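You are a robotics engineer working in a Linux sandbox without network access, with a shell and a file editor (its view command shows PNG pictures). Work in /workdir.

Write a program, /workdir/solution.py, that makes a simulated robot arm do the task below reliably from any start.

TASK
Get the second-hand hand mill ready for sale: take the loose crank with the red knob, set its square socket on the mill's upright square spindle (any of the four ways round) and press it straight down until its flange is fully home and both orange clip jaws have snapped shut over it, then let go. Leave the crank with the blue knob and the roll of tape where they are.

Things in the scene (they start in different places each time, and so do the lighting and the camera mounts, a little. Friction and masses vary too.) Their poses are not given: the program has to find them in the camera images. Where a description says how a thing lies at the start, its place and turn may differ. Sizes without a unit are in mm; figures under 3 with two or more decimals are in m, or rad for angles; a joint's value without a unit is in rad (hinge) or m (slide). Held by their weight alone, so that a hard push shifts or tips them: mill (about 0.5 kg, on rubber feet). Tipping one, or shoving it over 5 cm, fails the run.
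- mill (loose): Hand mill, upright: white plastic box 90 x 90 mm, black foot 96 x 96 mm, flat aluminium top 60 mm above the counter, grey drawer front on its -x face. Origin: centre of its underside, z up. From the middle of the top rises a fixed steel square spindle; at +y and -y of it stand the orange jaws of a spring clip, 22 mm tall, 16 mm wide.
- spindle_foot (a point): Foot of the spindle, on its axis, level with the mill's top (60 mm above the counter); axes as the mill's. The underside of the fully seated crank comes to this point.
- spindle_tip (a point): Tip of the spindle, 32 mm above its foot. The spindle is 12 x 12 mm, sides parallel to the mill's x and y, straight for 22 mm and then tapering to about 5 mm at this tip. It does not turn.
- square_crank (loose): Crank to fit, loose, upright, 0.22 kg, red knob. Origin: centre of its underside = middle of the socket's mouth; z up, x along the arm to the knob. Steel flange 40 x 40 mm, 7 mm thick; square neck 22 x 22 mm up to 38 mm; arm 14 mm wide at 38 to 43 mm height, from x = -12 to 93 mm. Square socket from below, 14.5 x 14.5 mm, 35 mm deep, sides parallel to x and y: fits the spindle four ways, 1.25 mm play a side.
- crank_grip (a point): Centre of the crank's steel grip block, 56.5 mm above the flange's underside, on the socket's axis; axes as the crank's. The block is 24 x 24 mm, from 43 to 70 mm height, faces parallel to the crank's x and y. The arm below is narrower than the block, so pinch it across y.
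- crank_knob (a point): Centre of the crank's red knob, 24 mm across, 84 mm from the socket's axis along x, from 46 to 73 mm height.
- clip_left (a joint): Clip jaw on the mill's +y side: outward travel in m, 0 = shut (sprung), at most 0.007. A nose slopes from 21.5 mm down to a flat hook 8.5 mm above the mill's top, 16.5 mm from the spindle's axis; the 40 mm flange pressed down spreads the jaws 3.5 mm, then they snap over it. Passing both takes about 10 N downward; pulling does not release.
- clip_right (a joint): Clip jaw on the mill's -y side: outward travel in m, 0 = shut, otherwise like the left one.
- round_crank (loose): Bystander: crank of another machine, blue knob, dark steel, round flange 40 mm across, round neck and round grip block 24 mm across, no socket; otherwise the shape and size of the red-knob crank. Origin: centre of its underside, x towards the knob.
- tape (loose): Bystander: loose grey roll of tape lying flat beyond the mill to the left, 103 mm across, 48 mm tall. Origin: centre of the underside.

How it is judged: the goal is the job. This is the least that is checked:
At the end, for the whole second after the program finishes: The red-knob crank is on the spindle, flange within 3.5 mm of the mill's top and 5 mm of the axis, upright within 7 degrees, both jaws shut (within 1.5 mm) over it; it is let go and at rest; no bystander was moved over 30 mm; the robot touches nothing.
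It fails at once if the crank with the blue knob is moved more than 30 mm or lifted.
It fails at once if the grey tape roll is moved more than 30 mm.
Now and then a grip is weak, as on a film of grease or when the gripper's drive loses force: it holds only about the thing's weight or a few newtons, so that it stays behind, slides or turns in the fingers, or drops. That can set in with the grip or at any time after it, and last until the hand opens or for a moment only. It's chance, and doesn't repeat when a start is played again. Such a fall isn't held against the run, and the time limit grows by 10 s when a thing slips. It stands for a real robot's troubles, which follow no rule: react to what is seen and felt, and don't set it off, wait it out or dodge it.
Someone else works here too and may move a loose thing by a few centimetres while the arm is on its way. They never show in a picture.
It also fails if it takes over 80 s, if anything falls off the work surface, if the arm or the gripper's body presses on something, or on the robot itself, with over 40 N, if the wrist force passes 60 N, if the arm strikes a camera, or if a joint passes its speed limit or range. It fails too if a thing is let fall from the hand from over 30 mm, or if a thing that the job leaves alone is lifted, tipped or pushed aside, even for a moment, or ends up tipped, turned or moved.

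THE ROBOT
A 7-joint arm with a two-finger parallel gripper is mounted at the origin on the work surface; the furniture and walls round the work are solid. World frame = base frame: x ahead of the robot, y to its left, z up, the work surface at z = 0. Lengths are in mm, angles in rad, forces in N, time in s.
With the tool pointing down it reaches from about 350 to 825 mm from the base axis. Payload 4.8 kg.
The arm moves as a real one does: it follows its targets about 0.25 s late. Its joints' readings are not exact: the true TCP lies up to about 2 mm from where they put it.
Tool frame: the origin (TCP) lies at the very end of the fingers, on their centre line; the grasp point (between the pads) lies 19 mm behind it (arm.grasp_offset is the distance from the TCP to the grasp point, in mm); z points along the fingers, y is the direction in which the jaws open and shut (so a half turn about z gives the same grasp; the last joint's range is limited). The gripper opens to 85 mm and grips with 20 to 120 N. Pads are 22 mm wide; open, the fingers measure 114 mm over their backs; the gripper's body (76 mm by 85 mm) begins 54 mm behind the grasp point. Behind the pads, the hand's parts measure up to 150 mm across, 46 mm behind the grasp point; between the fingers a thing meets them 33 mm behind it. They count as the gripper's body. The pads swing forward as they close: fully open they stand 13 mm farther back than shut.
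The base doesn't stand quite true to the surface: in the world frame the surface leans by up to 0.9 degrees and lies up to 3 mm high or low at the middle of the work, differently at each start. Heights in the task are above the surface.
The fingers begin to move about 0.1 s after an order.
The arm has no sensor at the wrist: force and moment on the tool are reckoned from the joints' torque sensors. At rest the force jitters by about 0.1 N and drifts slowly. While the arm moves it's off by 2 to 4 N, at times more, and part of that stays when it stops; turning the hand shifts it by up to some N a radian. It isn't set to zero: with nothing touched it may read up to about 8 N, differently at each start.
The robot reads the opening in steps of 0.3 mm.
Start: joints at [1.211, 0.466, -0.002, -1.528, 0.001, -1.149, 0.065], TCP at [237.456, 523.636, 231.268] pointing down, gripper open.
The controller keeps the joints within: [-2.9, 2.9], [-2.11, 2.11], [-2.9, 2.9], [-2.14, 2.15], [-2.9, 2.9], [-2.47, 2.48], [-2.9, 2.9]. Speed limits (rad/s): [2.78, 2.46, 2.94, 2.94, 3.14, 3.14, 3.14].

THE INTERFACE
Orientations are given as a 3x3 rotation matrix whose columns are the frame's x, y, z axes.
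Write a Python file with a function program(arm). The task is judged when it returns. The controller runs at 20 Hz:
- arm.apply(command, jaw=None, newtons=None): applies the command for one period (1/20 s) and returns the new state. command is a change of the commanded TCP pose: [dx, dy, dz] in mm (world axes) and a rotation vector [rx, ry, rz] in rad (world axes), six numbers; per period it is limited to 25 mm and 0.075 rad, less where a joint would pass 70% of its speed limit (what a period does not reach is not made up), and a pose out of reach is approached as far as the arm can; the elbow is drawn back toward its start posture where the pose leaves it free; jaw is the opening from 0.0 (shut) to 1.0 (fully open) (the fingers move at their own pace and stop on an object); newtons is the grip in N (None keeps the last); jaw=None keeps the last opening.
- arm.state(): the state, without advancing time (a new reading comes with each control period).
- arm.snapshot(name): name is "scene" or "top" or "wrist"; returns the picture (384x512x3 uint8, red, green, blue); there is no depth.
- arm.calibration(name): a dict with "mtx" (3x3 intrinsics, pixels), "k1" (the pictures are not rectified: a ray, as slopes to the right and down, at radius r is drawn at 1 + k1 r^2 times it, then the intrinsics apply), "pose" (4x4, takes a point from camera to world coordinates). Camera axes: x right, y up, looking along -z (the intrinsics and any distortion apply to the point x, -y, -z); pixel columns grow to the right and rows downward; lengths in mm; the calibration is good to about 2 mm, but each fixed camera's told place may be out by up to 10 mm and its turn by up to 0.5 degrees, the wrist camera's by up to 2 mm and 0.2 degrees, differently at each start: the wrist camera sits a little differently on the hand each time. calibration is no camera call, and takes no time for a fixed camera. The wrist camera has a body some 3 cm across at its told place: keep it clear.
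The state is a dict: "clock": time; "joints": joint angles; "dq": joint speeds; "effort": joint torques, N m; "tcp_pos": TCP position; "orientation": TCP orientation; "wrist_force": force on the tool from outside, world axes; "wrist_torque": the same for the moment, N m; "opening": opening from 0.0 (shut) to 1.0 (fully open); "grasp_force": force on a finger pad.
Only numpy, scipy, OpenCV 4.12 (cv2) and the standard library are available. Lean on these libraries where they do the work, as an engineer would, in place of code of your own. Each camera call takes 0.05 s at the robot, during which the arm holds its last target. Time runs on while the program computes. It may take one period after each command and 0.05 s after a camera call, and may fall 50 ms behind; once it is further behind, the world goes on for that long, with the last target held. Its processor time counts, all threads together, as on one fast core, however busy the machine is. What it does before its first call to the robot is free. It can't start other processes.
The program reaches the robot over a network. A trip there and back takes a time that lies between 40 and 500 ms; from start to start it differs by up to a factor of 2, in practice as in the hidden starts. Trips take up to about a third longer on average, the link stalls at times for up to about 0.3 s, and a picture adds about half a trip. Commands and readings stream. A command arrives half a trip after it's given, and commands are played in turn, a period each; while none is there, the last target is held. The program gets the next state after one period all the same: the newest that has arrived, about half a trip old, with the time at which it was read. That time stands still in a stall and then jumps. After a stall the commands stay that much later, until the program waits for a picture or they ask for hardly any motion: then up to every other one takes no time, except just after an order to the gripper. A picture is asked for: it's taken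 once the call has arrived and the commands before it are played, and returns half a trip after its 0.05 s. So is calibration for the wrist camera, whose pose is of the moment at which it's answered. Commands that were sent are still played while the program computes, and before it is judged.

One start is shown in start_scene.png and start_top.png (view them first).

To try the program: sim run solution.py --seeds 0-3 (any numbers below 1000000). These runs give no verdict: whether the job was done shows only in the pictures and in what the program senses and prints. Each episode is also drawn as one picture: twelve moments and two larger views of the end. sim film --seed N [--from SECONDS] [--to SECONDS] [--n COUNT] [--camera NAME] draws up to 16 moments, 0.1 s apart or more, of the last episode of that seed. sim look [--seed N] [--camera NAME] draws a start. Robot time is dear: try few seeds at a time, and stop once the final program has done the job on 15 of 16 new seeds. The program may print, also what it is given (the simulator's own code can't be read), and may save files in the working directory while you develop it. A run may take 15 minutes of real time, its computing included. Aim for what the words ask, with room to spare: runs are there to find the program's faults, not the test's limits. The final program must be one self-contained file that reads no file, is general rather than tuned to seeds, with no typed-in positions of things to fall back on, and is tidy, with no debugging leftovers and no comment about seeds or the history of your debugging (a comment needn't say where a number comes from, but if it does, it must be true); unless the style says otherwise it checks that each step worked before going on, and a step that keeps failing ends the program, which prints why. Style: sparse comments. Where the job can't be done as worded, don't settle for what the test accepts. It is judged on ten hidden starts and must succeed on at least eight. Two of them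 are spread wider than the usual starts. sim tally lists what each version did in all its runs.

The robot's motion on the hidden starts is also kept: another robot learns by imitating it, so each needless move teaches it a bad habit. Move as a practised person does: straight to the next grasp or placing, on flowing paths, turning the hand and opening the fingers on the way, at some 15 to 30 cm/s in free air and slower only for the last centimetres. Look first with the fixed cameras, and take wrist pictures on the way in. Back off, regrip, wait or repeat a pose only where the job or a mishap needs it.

View /workdir/start_scene.png

View /workdir/start_top.png

```bash
cd /workdir; ls -la; sim --help; sim run --help; sim look --help; sim film --help; nproc; python3 -V
```

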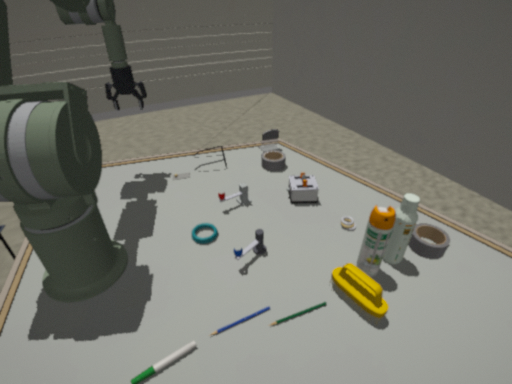

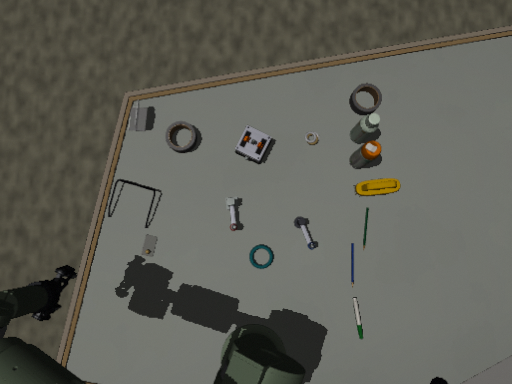

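```text
total 484
drwxr-xr-x  3 agent agent   4096 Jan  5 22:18 .
drwxr-xr-x 23 root  root    4096 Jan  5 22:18 ..
drwxr-xr-x  2 agent agent   4096 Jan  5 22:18 pics
-rw-r--r--  1 agent agent 251777 Jan  1  1970 start_scene.png
-rw-r--r--  1 agent agent 227124 Jan  1  1970 start_top.png
usage: sim [-h] {run,look,film,tally} ...

positional arguments:
  {run,look,film,tally}

options:
  -h, --help            show this help message and exit
usage: sim run [-h] [--seeds SEEDS] [--film] program

positional arguments:
  program

options:
  -h, --help     show this help message and exit
  --seeds SEEDS
  --film
usage: sim look [-h] [--seed SEED] [--camera CAMERA]

options:
  -h, --help       show this help message and exit
  --seed SEED
  --camera CAMERA
usage: sim film [-h] [--seed SEED] [--from START] [--to STOP] [--n N]
                [--camera CAMERA]

options:
  -h, --help       show this help message and exit
  --seed SEED
  --from START
  --to STOP
  --n N
  --camera CAMERA
4
Python 3.13.15
```

```bash
cd /workdir; for s in 1 2 3 4 5 6; do sim look --seed $s --camera top; done; sim look --seed 1; sim look --seed 1 --camera wrist; ls pics; python3 -c "import cv2,scipy;print(cv2.__version__,scipy.__version__)"; python3 -c "import matplotlib"
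```

```text
picture: /workdir/pics/look_1.png
picture: /workdir/pics/look_2.png
picture: /workdir/pics/look_3.png
picture: /workdir/pics/look_4.png
picture: /workdir/pics/look_5.png
picture: /workdir/pics/look_6.png
picture: /workdir/pics/look_7.png
picture: /workdir/pics/look_8.png
look_1.png
look_2.png
look_3.png
look_4.png
look_5.png
look_6.png
look_7.png
look_8.png
4.12.0 1.16.1
Traceback (most recent call last):
  File "<string>", line 1, in <module>
    import matplotlib
ModuleNotFoundError: No module named 'matplotlib'
```

```bash
cd /workdir; python3 -c "
import cv2,numpy as np
I=[cv2.imread(f'pics/look_{i}.png') for i in range(1,9)]
print([i.shape for i in I])
I=[cv2.resize(i,(512,384)) for i in I]
cv2.imwrite('m.png',np.vstack([np.hstack(I[:3]),np.hstack(I[3:6]),np.hstack(I[6:]+[I[0]*0])]))"
```

View /workdir/m.png

```text
[(384, 512, 3), (384, 512, 3), (384, 512, 3), (384, 512, 3), (384, 512, 3), (384, 512, 3), (384, 512, 3), (384, 512, 3)]
```

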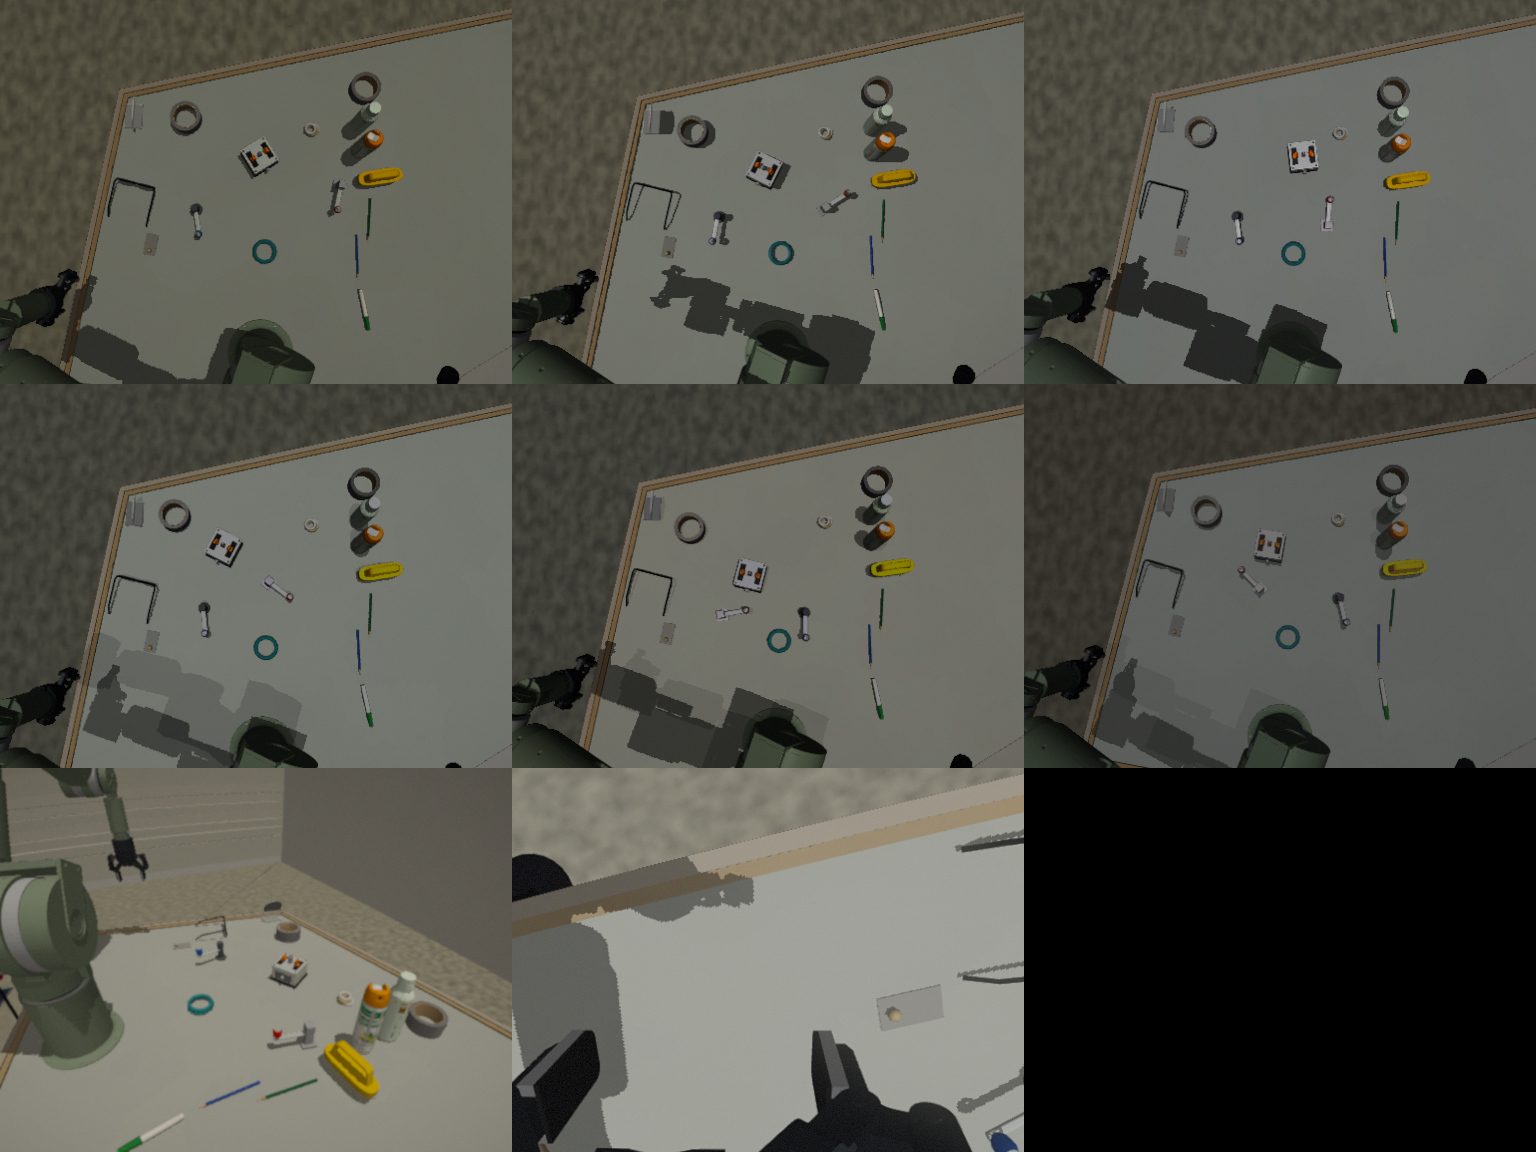

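```bash
cd /workdir; mkdir -p d; cat > c0.py <<'E'
import pickle,time,numpy as np,glob
np.set_printoptions(precision=3,suppress=True)
def program(arm):
    o={'state':arm.state()}
    for n in('top','scene','wrist'):
        o[n]=(arm.snapshot(n),arm.calibration(n)); print(n,o[n][1],arm.state()['clock'])
    print(o['state'])
    fn='d/s_%d.pkl'%time.time_ns(); print(fn)
    pickle.dump(o,open(fn,'wb'))
E
sim run c0.py --seeds 0-1; ls d
```

```text
seed 0: ran (2.41 s)
  peaks (forces smoothed over 0.04 s; joint_speed as a share of its limit): {'wrist_N': 0.03, 'joint_speed': 0.0}
  printed:
    top {'mtx': array([[411.974,   0.   , 253.866],
           [  0.   , 411.974, 195.715],
           [  0.   ,   0.   ,   1.   ]]), 'k1': -0.02154384764410387, 'pose': array([[  -0.   ,    0.993,   -0.114,  388.715],
           [  -1.   ,   -0.001,   -0.007,   26.579],
           [  -0.007,    0.114,    0.993, 1392.944],
           [   0.   ,    0.   ,    0.   ,    1.   ]])} 0.2083
    scene {'mtx': array([[288.021,   0.   , 257.503],
           [  0.   , 288.021, 191.205],
           [  0.   ,   0.   ,   1.   ]]), 'k1': -0.06554496936121747, 'pose': array([[   0.905,    0.259,   -0.339,  197.142],
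           [  -0.425,    0.485,   -0.765, -703.422],
           [  -0.034,    0.836,    0.548,  596.849],
           [   0.   ,    0.   ,    0.   ,    1.   ]])} 0.5583
    wrist {'mtx': array([[373.939,   0.   , 257.64 ],
           [  0.   , 373.939, 189.961],
           [  0.   ,   0.   ,   1.   ]]), 'k1': -0.0396824736690248, 'pose': array([[  0.911,   0.392,   0.129, 292.606],
           [ -0.412,   0.865,   0.285, 585.678],
           [  0.   ,  -0.313,   0.95 , 373.409],
           [  0.   ,   0.   ,   0.   ,   1.   ]])} 1.0167
    {'clock': 0.0, 'joints': array([ 1.211,  0.466, -0.002, -1.528,  0.001, -1.149,  0.065]), 'dq': array([-0.001, -0.   , -0.001, -0.   ,  0.   ,  0.002,  0.   ]), 'effort': array([  0.518, -77.12 ,  -4.737,  27.155,  -0.942,  -1.234,  -0.136]), 'tcp_pos': array([237.235, 523.245, 230.592]), 'orientation': array([[ 0.413,  0.911, -0.001],
           [ 0.911, -0.413, -0.001],
           [-0.002, -0.   , -1.   ]]), 'wrist_force': array([ 2.242,  2.97 , -4.889]), 'wrist_torque': array([ 0.349, -0.563, -0.184]), 'grasp_force': 0.0, 'opening': 0.9995901639344263}
    d/s_1799187894880337885.pkl
seed 1: ran (2.27 s)
  peaks (forces smoothed over 0.04 s; joint_speed as a share of its limit): {'wrist_N': 0.05, 'joint_speed': 0.0}
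  printed:
    top {'mtx': array([[411.974,   0.   , 253.866],
           [  0.   , 411.974, 195.715],
           [  0.   ,   0.   ,   1.   ]]), 'k1': -0.02154384764410387, 'pose': array([[  -0.019,    0.997,   -0.078,  400.361],
           [  -1.   ,   -0.019,    0.005,   30.164],
           [   0.003,    0.078,    0.997, 1384.013],
           [   0.   ,    0.   ,    0.   ,    1.   ]])} 0.1917
    scene {'mtx': array([[288.021,   0.   , 257.503],
           [  0.   , 288.021, 191.205],
           [  0.   ,   0.   ,   1.   ]]), 'k1': -0.06554496936121747, 'pose': array([[   0.904,    0.249,   -0.348,  222.353],
           [  -0.428,    0.501,   -0.752, -678.367],
           [  -0.013,    0.829,    0.559,  603.213],
           [   0.   ,    0.   ,    0.   ,    1.   ]])} 0.475
    wrist {'mtx': array([[373.939,   0.   , 257.64 ],
           [  0.   , 373.939, 189.961],
           [  0.   ,   0.   ,   1.   ]]), 'k1': -0.0396824736690248, 'pose': array([[  0.911,   0.392,   0.129, 292.597],
           [ -0.412,   0.865,   0.285, 585.68 ],
           [  0.   ,  -0.313,   0.95 , 373.414],
           [  0.   ,   0.   ,   0.   ,   1.   ]])} 0.9
    {'clock': 0.0, 'joints': array([ 1.211,  0.466, -0.002, -1.528,  0.001, -1.149,  0.065]), 'dq': array([-0.001, -0.   ,  0.001,  0.002,  0.001,  0.   ,  0.   ]), 'effort': array([  0.133, -97.223,  -3.66 ,  29.343,  -1.226,   0.904,  -0.17 ]), 'tcp_pos': array([237.228, 523.248, 230.588]), 'orientation': array([[ 0.413,  0.911, -0.001],
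           [ 0.911, -0.413, -0.001],
           [-0.002, -0.   , -1.   ]]), 'wrist_force': array([ 0.072, -3.786, -1.286]), 'wrist_torque': array([-0.173,  0.06 , -0.211]), 'grasp_force': 0.0, 'opening': 0.9995901639344263}
    d/s_1799187893970344224.pkl
2 run
s_1799187893970344224.pkl
s_1799187894880337885.pkl
```

```bash
cd /workdir; cat > v.py <<'E'
import pickle,glob,cv2,numpy as np
np.set_printoptions(precision=3,suppress=True)
rows=[]
for f in sorted(glob.glob('d/s_*.pkl')):
    o=pickle.load(open(f,'rb')); s=o['state']
    T=np.eye(4);T[:3,:3]=s['orientation'];T[:3,3]=s['tcp_pos']
    print(np.linalg.inv(T)@o['wrist'][1]['pose'])
    rows.append(np.hstack([cv2.resize(o['top'][0][110:260,170:370,::-1],None,fx=4,fy=4,interpolation=cv2.INTER_CUBIC),cv2.resize(o['scene'][0][150:300,170:370,::-1],None,fx=4,fy=4,interpolation=cv2.INTER_CUBIC)]))
    c=o['top'][1]
    for nm,u,v,z in [('spray',372,140,200),('bottle',374,108,200),('brush',360,178,30),('ring',264,251,10),('mill',259,156,60),('glass',155,187,50)]:
        d=c['pose'][:3,:3]@np.array([(u-253.9)/412,-(v-195.7)/412,-1]);p=c['pose'][:3,3];print(nm,p+d*(z-p[2])/d[2])
cv2.imwrite('m.png',np.vstack(rows))
E
python3 v.py
```

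View /workdir/m.png

```text
[[   0.001    0.95     0.312   79.506]
 [   1.      -0.      -0.      24.649]
 [  -0.       0.312   -0.95  -142.948]
 [   0.       0.       0.       1.   ]]
spray [ 649.551 -323.008  200.   ]
bottle [ 744.588 -332.832  200.   ]
brush [ 558.596 -328.666   30.   ]
ring [323.763  -6.386  10.   ]
mill [633.097   4.758  60.   ]
glass [539.273 344.63   50.   ]
[[   0.001    0.95     0.312   79.507]
 [   1.      -0.      -0.      24.647]
 [  -0.       0.312   -0.95  -142.94 ]
 [   0.       0.       0.       1.   ]]
spray [ 691.367 -314.408  200.   ]
bottle [ 788.917 -323.571  200.   ]
brush [ 604.776 -318.719   30.   ]
ring [362.673   2.316  10.   ]
mill [673.723  18.728  60.   ]
glass [572.463 361.447  50.   ]
```

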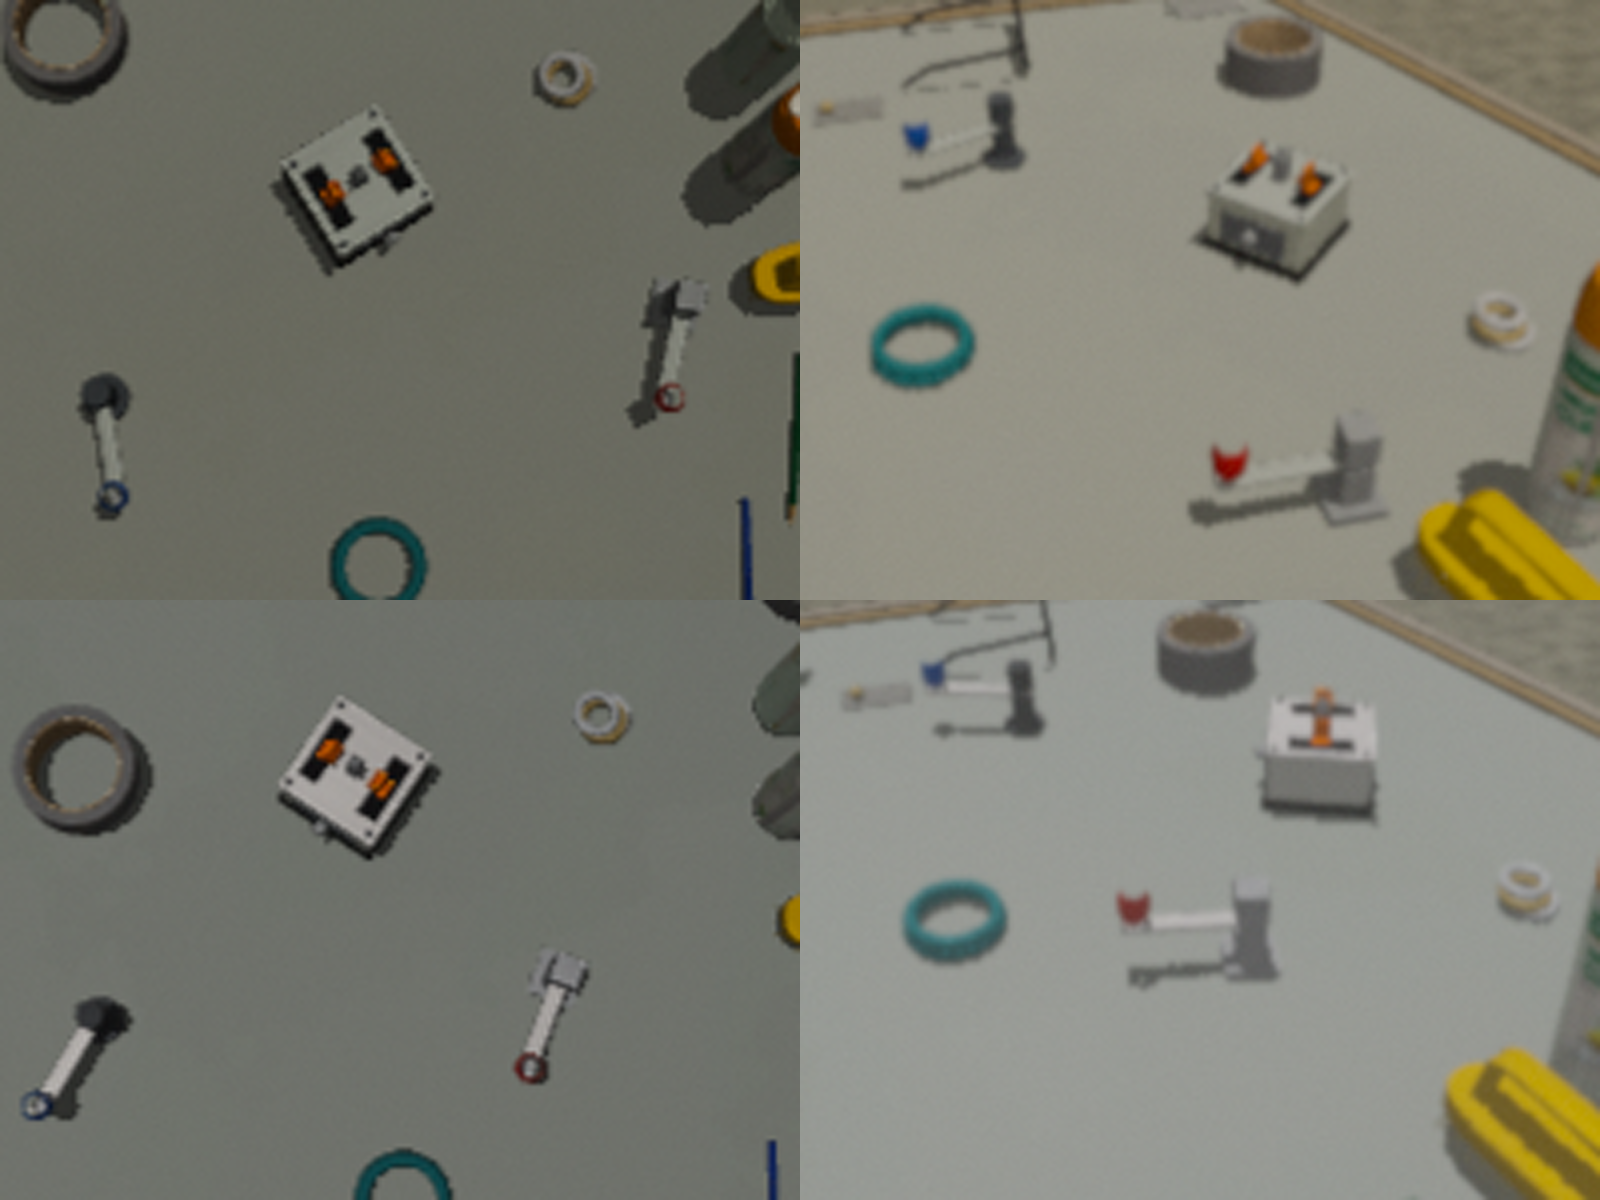

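```bash
cd /workdir; cat > c1.py <<'E'
import pickle,time,numpy as np,cv2
from scipy.spatial.transform import Rotation as Ro
np.set_printoptions(precision=2,suppress=True)
def program(arm):
    c=arm.calibration('top')
    def bp(u,v,z):
        n=cv2.undistortPoints(np.array([[[u,v]]],float),c['mtx'],np.array([c['k1'],0,0,0]))[0,0]
        d=c['pose'][:3,:3]@np.array([n[0],-n[1],-1]);p=c['pose'][:3,3];return p+d*(z-p[2])/d[2]
    b=bp(311.4,202.2,70);k=bp(302.4,226.6,65);j1=bp(251.8,147.2,75);j2=bp(265.2,155.6,75);m=(j1+j2)/2
    yaw=np.arctan2(*(b-k)[1::-1]);my=np.arctan2(*(j1-j2)[1::-1])-np.pi/2
    print(b,k,m,yaw,my)
    s=arm.state();P=[s['tcp_pos'].copy(),s['orientation'].copy()];out=[]
    def Rd(a):return np.array([[np.cos(a),np.sin(a),0],[np.sin(a),-np.cos(a),0],[0,0,-1]])
    def go(p,a,jaw=None):
        d=np.array(p)-P[0];r=Ro.from_matrix(Rd(a)@P[1].T).as_rotvec();n=int(max(np.linalg.norm(d)/8,np.linalg.norm(r)/.04,8))
        t=np.linspace(0,1,n+1);w=np.diff(3*t*t-2*t**3)
        for x in w:s=arm.apply(np.r_[d,r]*x,jaw,60)
        P[:]=np.array(p,float),Rd(a)
        e=[]
        for i in range(14):s=arm.apply(np.zeros(6));e.append(np.linalg.norm(s['tcp_pos']-P[0]))
        print(np.array(e),s['tcp_pos']-P[0],s['wrist_force'],s['opening'],s['grasp_force'],s['joints'])
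        out.append((arm.snapshot('wrist'),arm.calibration('wrist'),arm.state()))
    go([*b[:2],170],yaw);go([*b[:2],110],yaw);go([*b[:2],80],yaw)
    go([*b[:2],110],yaw+2.6)
    go([*m[:2],200],my);go([*m[:2],150],my)
    pickle.dump(out,open('d/w0.pkl','wb'))
    cv2.imwrite('m.png',np.vstack([np.hstack([o[0] for o in out[i:i+3]]) for i in(0,3)])[...,::-1])
E
sim run c1.py --seeds 0
```

View /workdir/m.png

```text
seed 0: ran (21.0 s, 0.06 s of it while the program computed)
  peaks (forces smoothed over 0.04 s; joint_speed as a share of its limit): {'wrist_N': 0.93, 'joint_speed': 0.39}
  printed:
    [ 519.76 -150.07   70.  ] [ 441.44 -120.54   65.  ] [685.9   20.34  75.  ] -0.3604760657068674 -0.5704131790444442
    [16.62 13.02 10.48  7.52  5.46  4.1   2.74  2.06  1.78  1.58  1.62  1.6
      1.53  1.84] [1.74 0.62 0.01] [ 4.09 -2.52 -5.32] 0.9995901639344263 0.0 [-0.03  0.55 -0.26 -1.62  0.16 -1.    0.02]
    [55.94 50.86 44.85 37.7  25.47 18.38 11.26  6.2   2.91  1.97  1.1   1.06
      1.44  1.3 ] [-0.23  1.12 -0.61] [ 5.17 -1.74 -4.6 ] 0.9995901639344263 0.0 [-0.08  0.6  -0.18 -1.69  0.13 -0.86  0.04]
    [29.29 27.13 25.14 19.46 14.24 10.73  4.75  2.23  1.9   1.89  1.83  1.86
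      2.04  2.04] [-1.03  0.51 -1.69] [ 5.95 -1.99 -3.85] 0.9995901639344263 0.0 [-0.12  0.63 -0.13 -1.73  0.11 -0.79  0.06]
    [3.13 2.89 2.68 2.54 2.25 1.82 2.1  2.87 3.32 2.93 2.57 2.93 3.26 3.09] [ 1.08 -0.09  2.89] [-3.7   1.64 -5.77] 0.9995901639344263 0.0 [-0.4   0.49  0.25 -1.84 -0.16 -0.83 -2.31]
    [10.61  8.29  5.66  3.58  2.69  2.09  2.54  3.83  4.7   4.83  4.49  3.84
      2.86  2.93] [2.53 1.47 0.26] [ 4.59 -4.98 -5.96] 0.9995901639344263 0.0 [ 0.16  0.77 -0.14 -1.12  0.1  -1.26  0.59]
    [46.34 43.79 38.25 32.89 24.08 15.12  9.54  3.87  1.82  1.55  1.79  2.19
      2.68  2.76] [-0.71  0.22 -2.66] [ 6.45 -4.5  -4.79] 0.9995901639344263 0.0 [ 0.12  0.78 -0.06 -1.21  0.04 -1.15  0.63]
seed 0 drawn, picture: /workdir/pics/film_3_0.png
1 run
```

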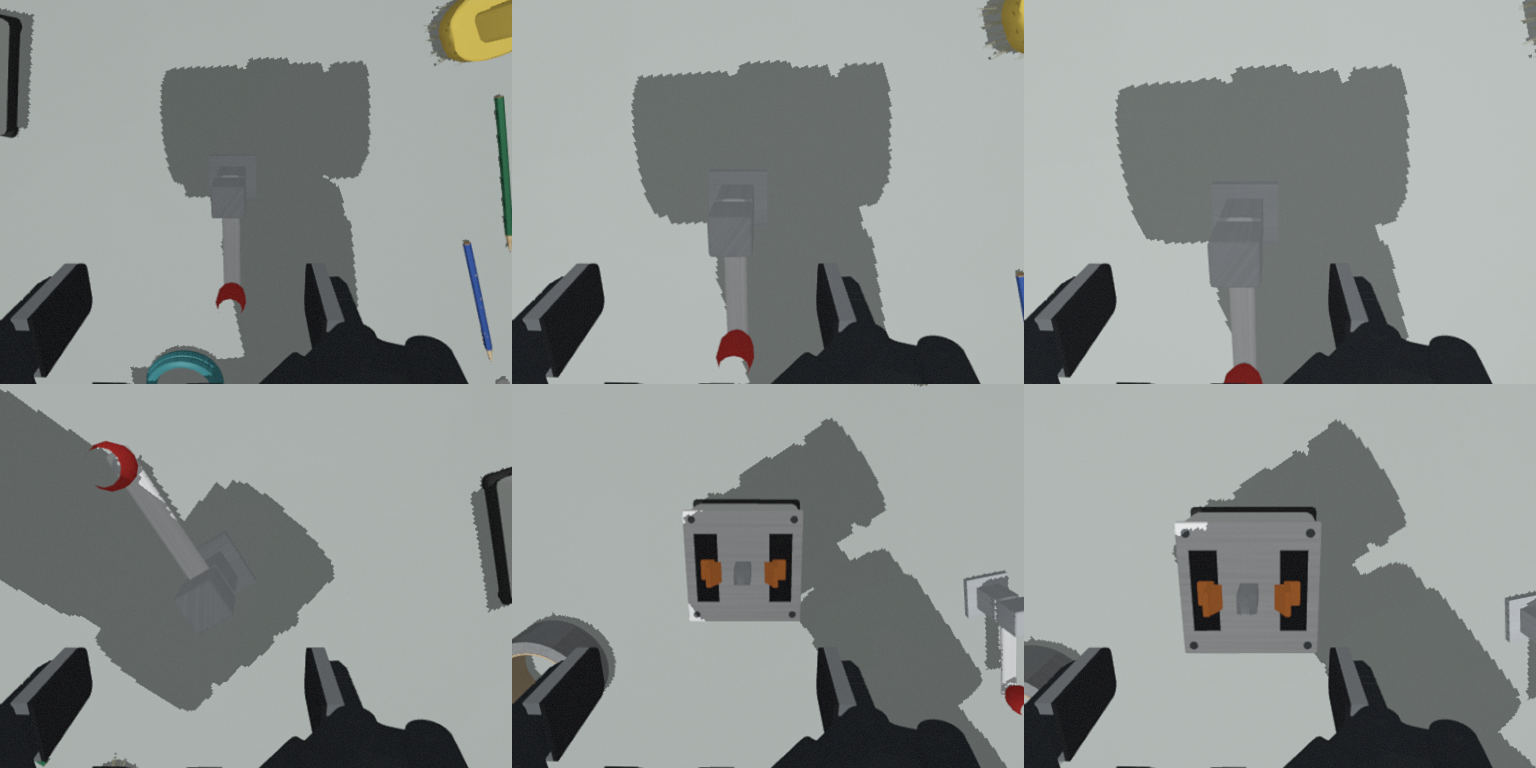

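```bash
cd /workdir; cat > v.py <<'E'
import pickle,glob,cv2,numpy as np
o=pickle.load(open('d/w0.pkl','rb'))
def ch(im):
    L=np.log(cv2.GaussianBlur(im.astype(np.float32),(0,0),.7)+2)
    a=(L[...,0]+L[...,2])/2-L[...,1]; a-=np.median(a)
    return cv2.cvtColor(np.clip(a*2000+60,0,255).astype(np.uint8),cv2.COLOR_GRAY2RGB)
def z(im,x,y,w):return cv2.resize(im[y:y+w,x:x+w],(520,520),interpolation=cv2.INTER_CUBIC)
S=[pickle.load(open(f,'rb')) for f in sorted(glob.glob('d/s_*'))]
A=[(o[1][0],120,160,220),(o[3][0],70,40,220),(S[0]['top'][0],230,130,130)]
B=[z(o[5][0],130,105,180),z(ch(S[1]['top'][0]),230,130,130),z(ch(S[0]['scene'][0]),200,160,150)]
cv2.imwrite('m.png',np.vstack([np.hstack([z(*a) for a in A]),np.hstack([z(ch(a[0]),*a[1:]) for a in A]),np.hstack(B)])[...,::-1])
for p in[(215,235),(225,290),(250,180),(300,150),(450,150),(225,345)]:print(p,o[1][0][p[1]-2:p[1]+3,p[0]-2:p[0]+3].mean((0,1)),o[1][0][p[1]-2:p[1]+3,p[0]-2:p[0]+3].std((0,1)))
for x in o:
    s=x[2];T=np.eye(4);T[:3,:3]=s['orientation'];T[:3,3]=s['tcp_pos'];print((np.linalg.inv(T)@x[1]['pose'])[:3,3])
E
python3 v.py
```

View /workdir/m.png

```text
(215, 235) [107.24 110.76 113.48] [1.44996552 1.44996552 1.67618615]
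(225, 290) [129.4  130.96 131.48] [1.356466   1.48270024 1.44554488]
(250, 180) [108.76 111.84 114.92] [1.33506554 1.1892855  1.44      ]
(300, 150) [104.16 109.24 107.36] [1.28623482 1.06883114 0.97488461]
(450, 150) [179.   185.36 182.88] [0.89442719 0.62481997 0.65238026]
(225, 345) [111.28  28.44  26.88] [1.28124939 2.57806129 3.15366454]
[  79.50820664   24.63970912 -142.94021775]
[  79.50454318   24.64258737 -142.93744513]
[  79.49852068   24.64461589 -142.94062189]
[  79.49008215   24.63734393 -142.93472181]
[  79.50931236   24.65690083 -142.94698963]
[  79.50622608   24.63835509 -142.96220181]
```

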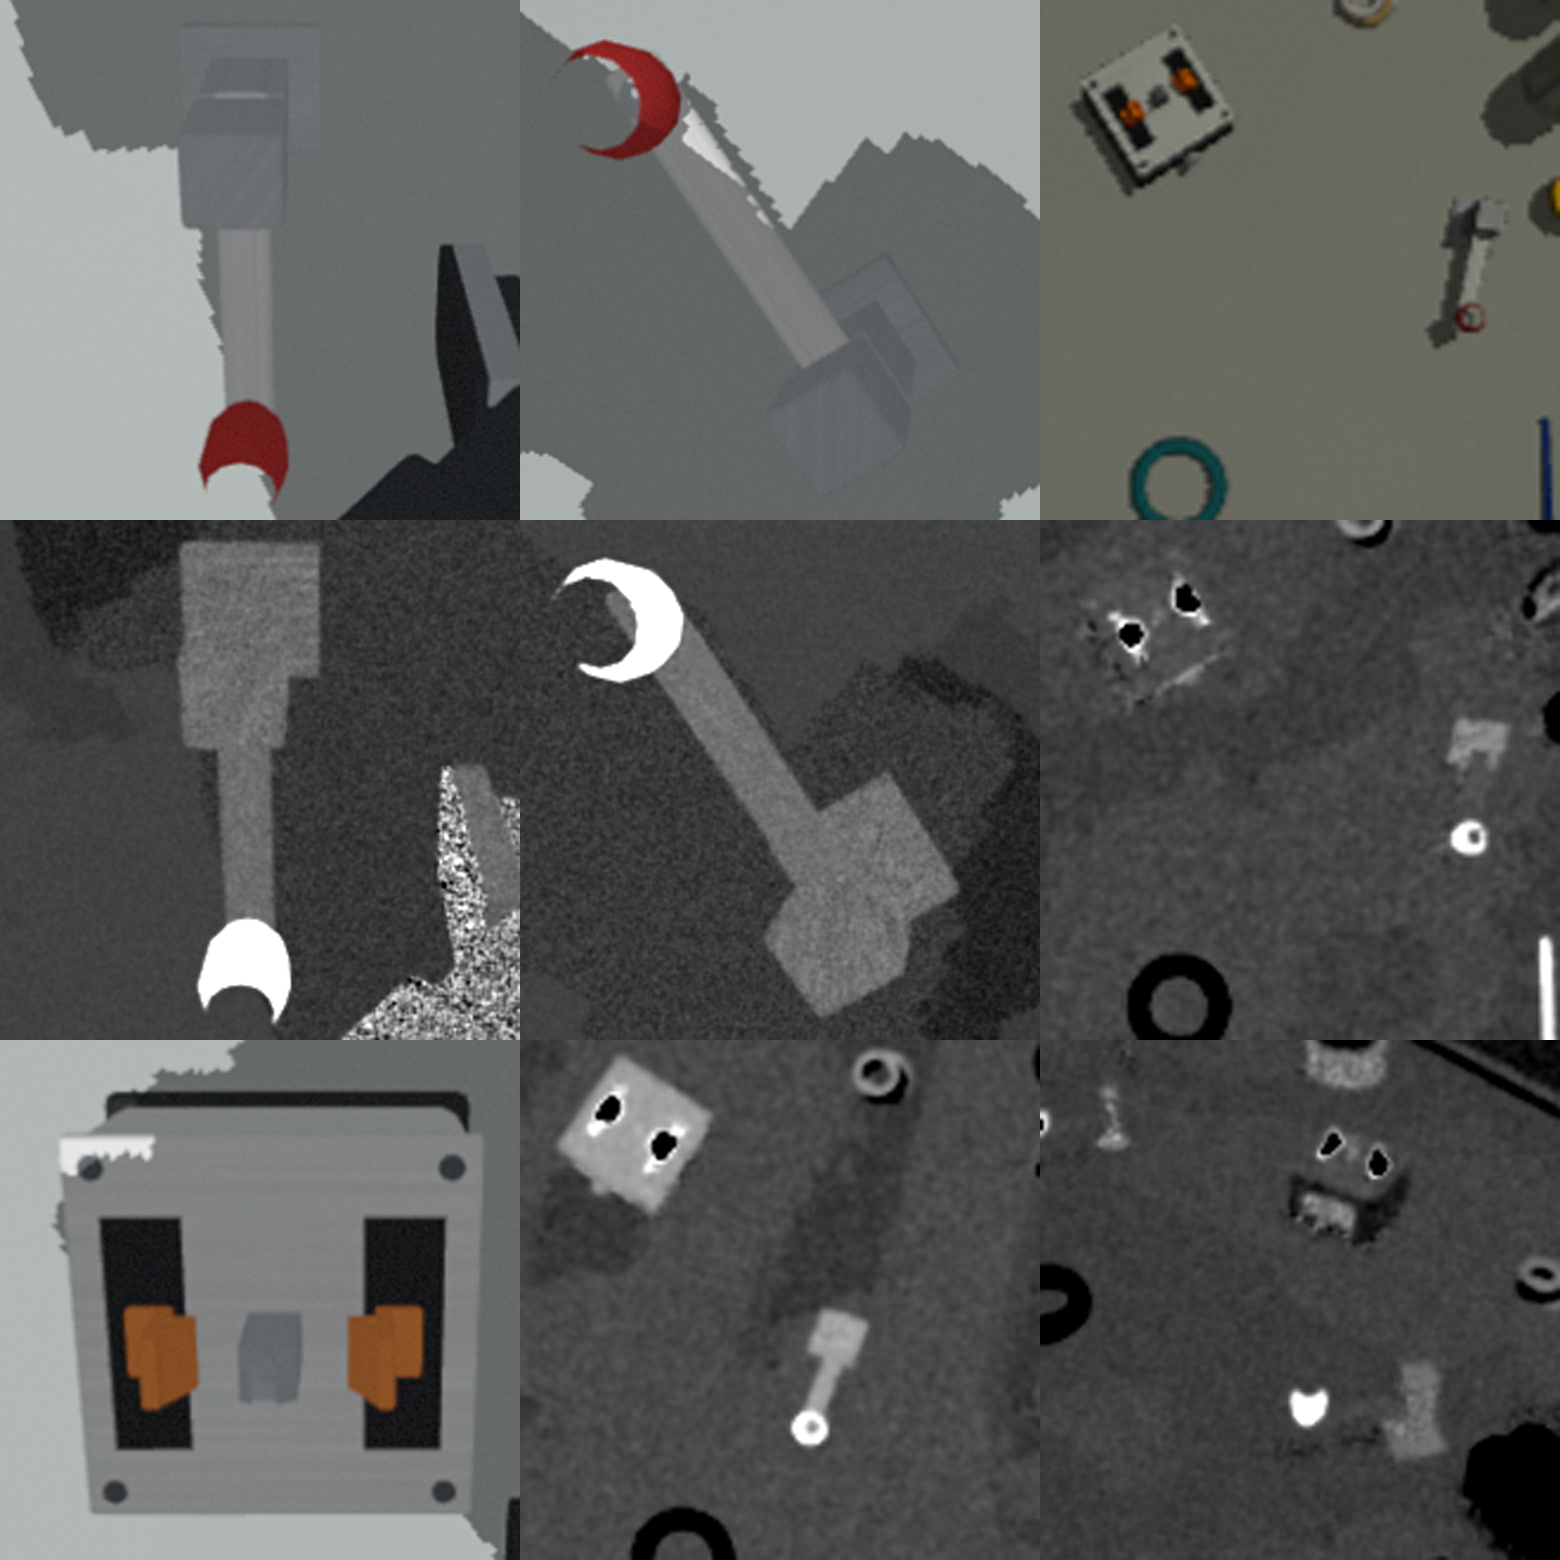

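```bash
cd /workdir; cat > c0.py <<'E'
import pickle
def program(arm):
    o={'state':arm.state()}
    for n in('top','scene'): o[n]=(arm.snapshot(n),arm.calibration(n))
    pickle.dump(o,open('d/last.pkl','wb'))
E
mv d/s_1799187894880337885.pkl d/s_00.pkl; mv d/s_1799187893970344224.pkl d/s_01.pkl
for s in 02 03 04 05 06 07 08 09 10 11; do sim run c0.py --seeds $((10#$s)) | head -1; mv d/last.pkl d/s_$s.pkl; done
cat > v.py <<'E'
import pickle,glob,cv2,numpy as np
def ch(im):
    L=np.log(cv2.GaussianBlur(im.astype(np.float32),(0,0),.7)+2)
    a=L-L[...,1:2]; a-=np.median(a,(0,1))
    return np.clip(a*1500+80,0,255).astype(np.uint8)
S=[pickle.load(open(f,'rb')) for f in sorted(glob.glob('d/s_*'))]
T=[]
for s in S:
    a=s['top'][0][120:270,170:370];b=s['scene'][0][150:300,170:370]
    T.append(np.hstack([a,ch(a),b,ch(b)]))
cv2.imwrite('m.png',cv2.resize(np.hstack([np.vstack(T[:6]),np.vstack(T[6:])])[...,::-1],None,fx=1.2,fy=1.2))
o=pickle.load(open('d/w0.pkl','rb'))[5];c=o[1]
np.set_printoptions(precision=1,suppress=True)
def bp(u,v,z):
    n=cv2.undistortPoints(np.array([[[u,v]]],float),c['mtx'],np.array([c['k1'],0,0,0]))[0,0]
    d=c['pose'][:3,:3]@np.array([n[0],-n[1],-1]);p=c['pose'][:3,3];return p+d*(z-p[2])/d[2]
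px=[(59,1137),(484,1135),(468,1514),(91,1514),(100,1218),(181,1218),(193,1449),(117,1449),(364,1218),(446,1217),(441,1449),(365,1449),(90,1167),(452,1167),(443,1492),(115,1492)]
P=np.array([bp(130+(u+.5)*180/520-.5,105+(v-1040+.5)*180/520-.5,60) for u,v in px])[:,:2]
P-=P[12:].mean(0);x=P[12]+P[13]-P[14]-P[15];x/=np.linalg.norm(x);print(P@np.array([x,[-x[1],x[0]]]).T)
E
python3 v.py
```

View /workdir/m.png

```text
seed 2: ran (1.77 s)
seed 3: ran (2.02 s)
seed 4: ran (2.14 s)
seed 5: ran (2.11 s)
seed 6: ran (1.78 s)
seed 7: ran (1.94 s)
seed 8: ran (1.94 s)
seed 9: ran (1.84 s)
seed 10: ran (1.96 s)
seed 11: ran (1.89 s)
[[ 46.8  46.3]
 [ 47.5 -46.8]
 [-46.  -46.3]
 [-46.6  46.4]
 [ 28.5  38.6]
 [ 28.5  20.4]
 [-28.7  20.4]
 [-28.8  38.7]
 [ 28.7 -20.6]
 [ 29.  -38.9]
 [-28.4 -39.2]
 [-28.5 -21. ]
 [ 40.1  40. ]
 [ 40.4 -40. ]
 [-40.  -40. ]
 [-40.5  40. ]]
```

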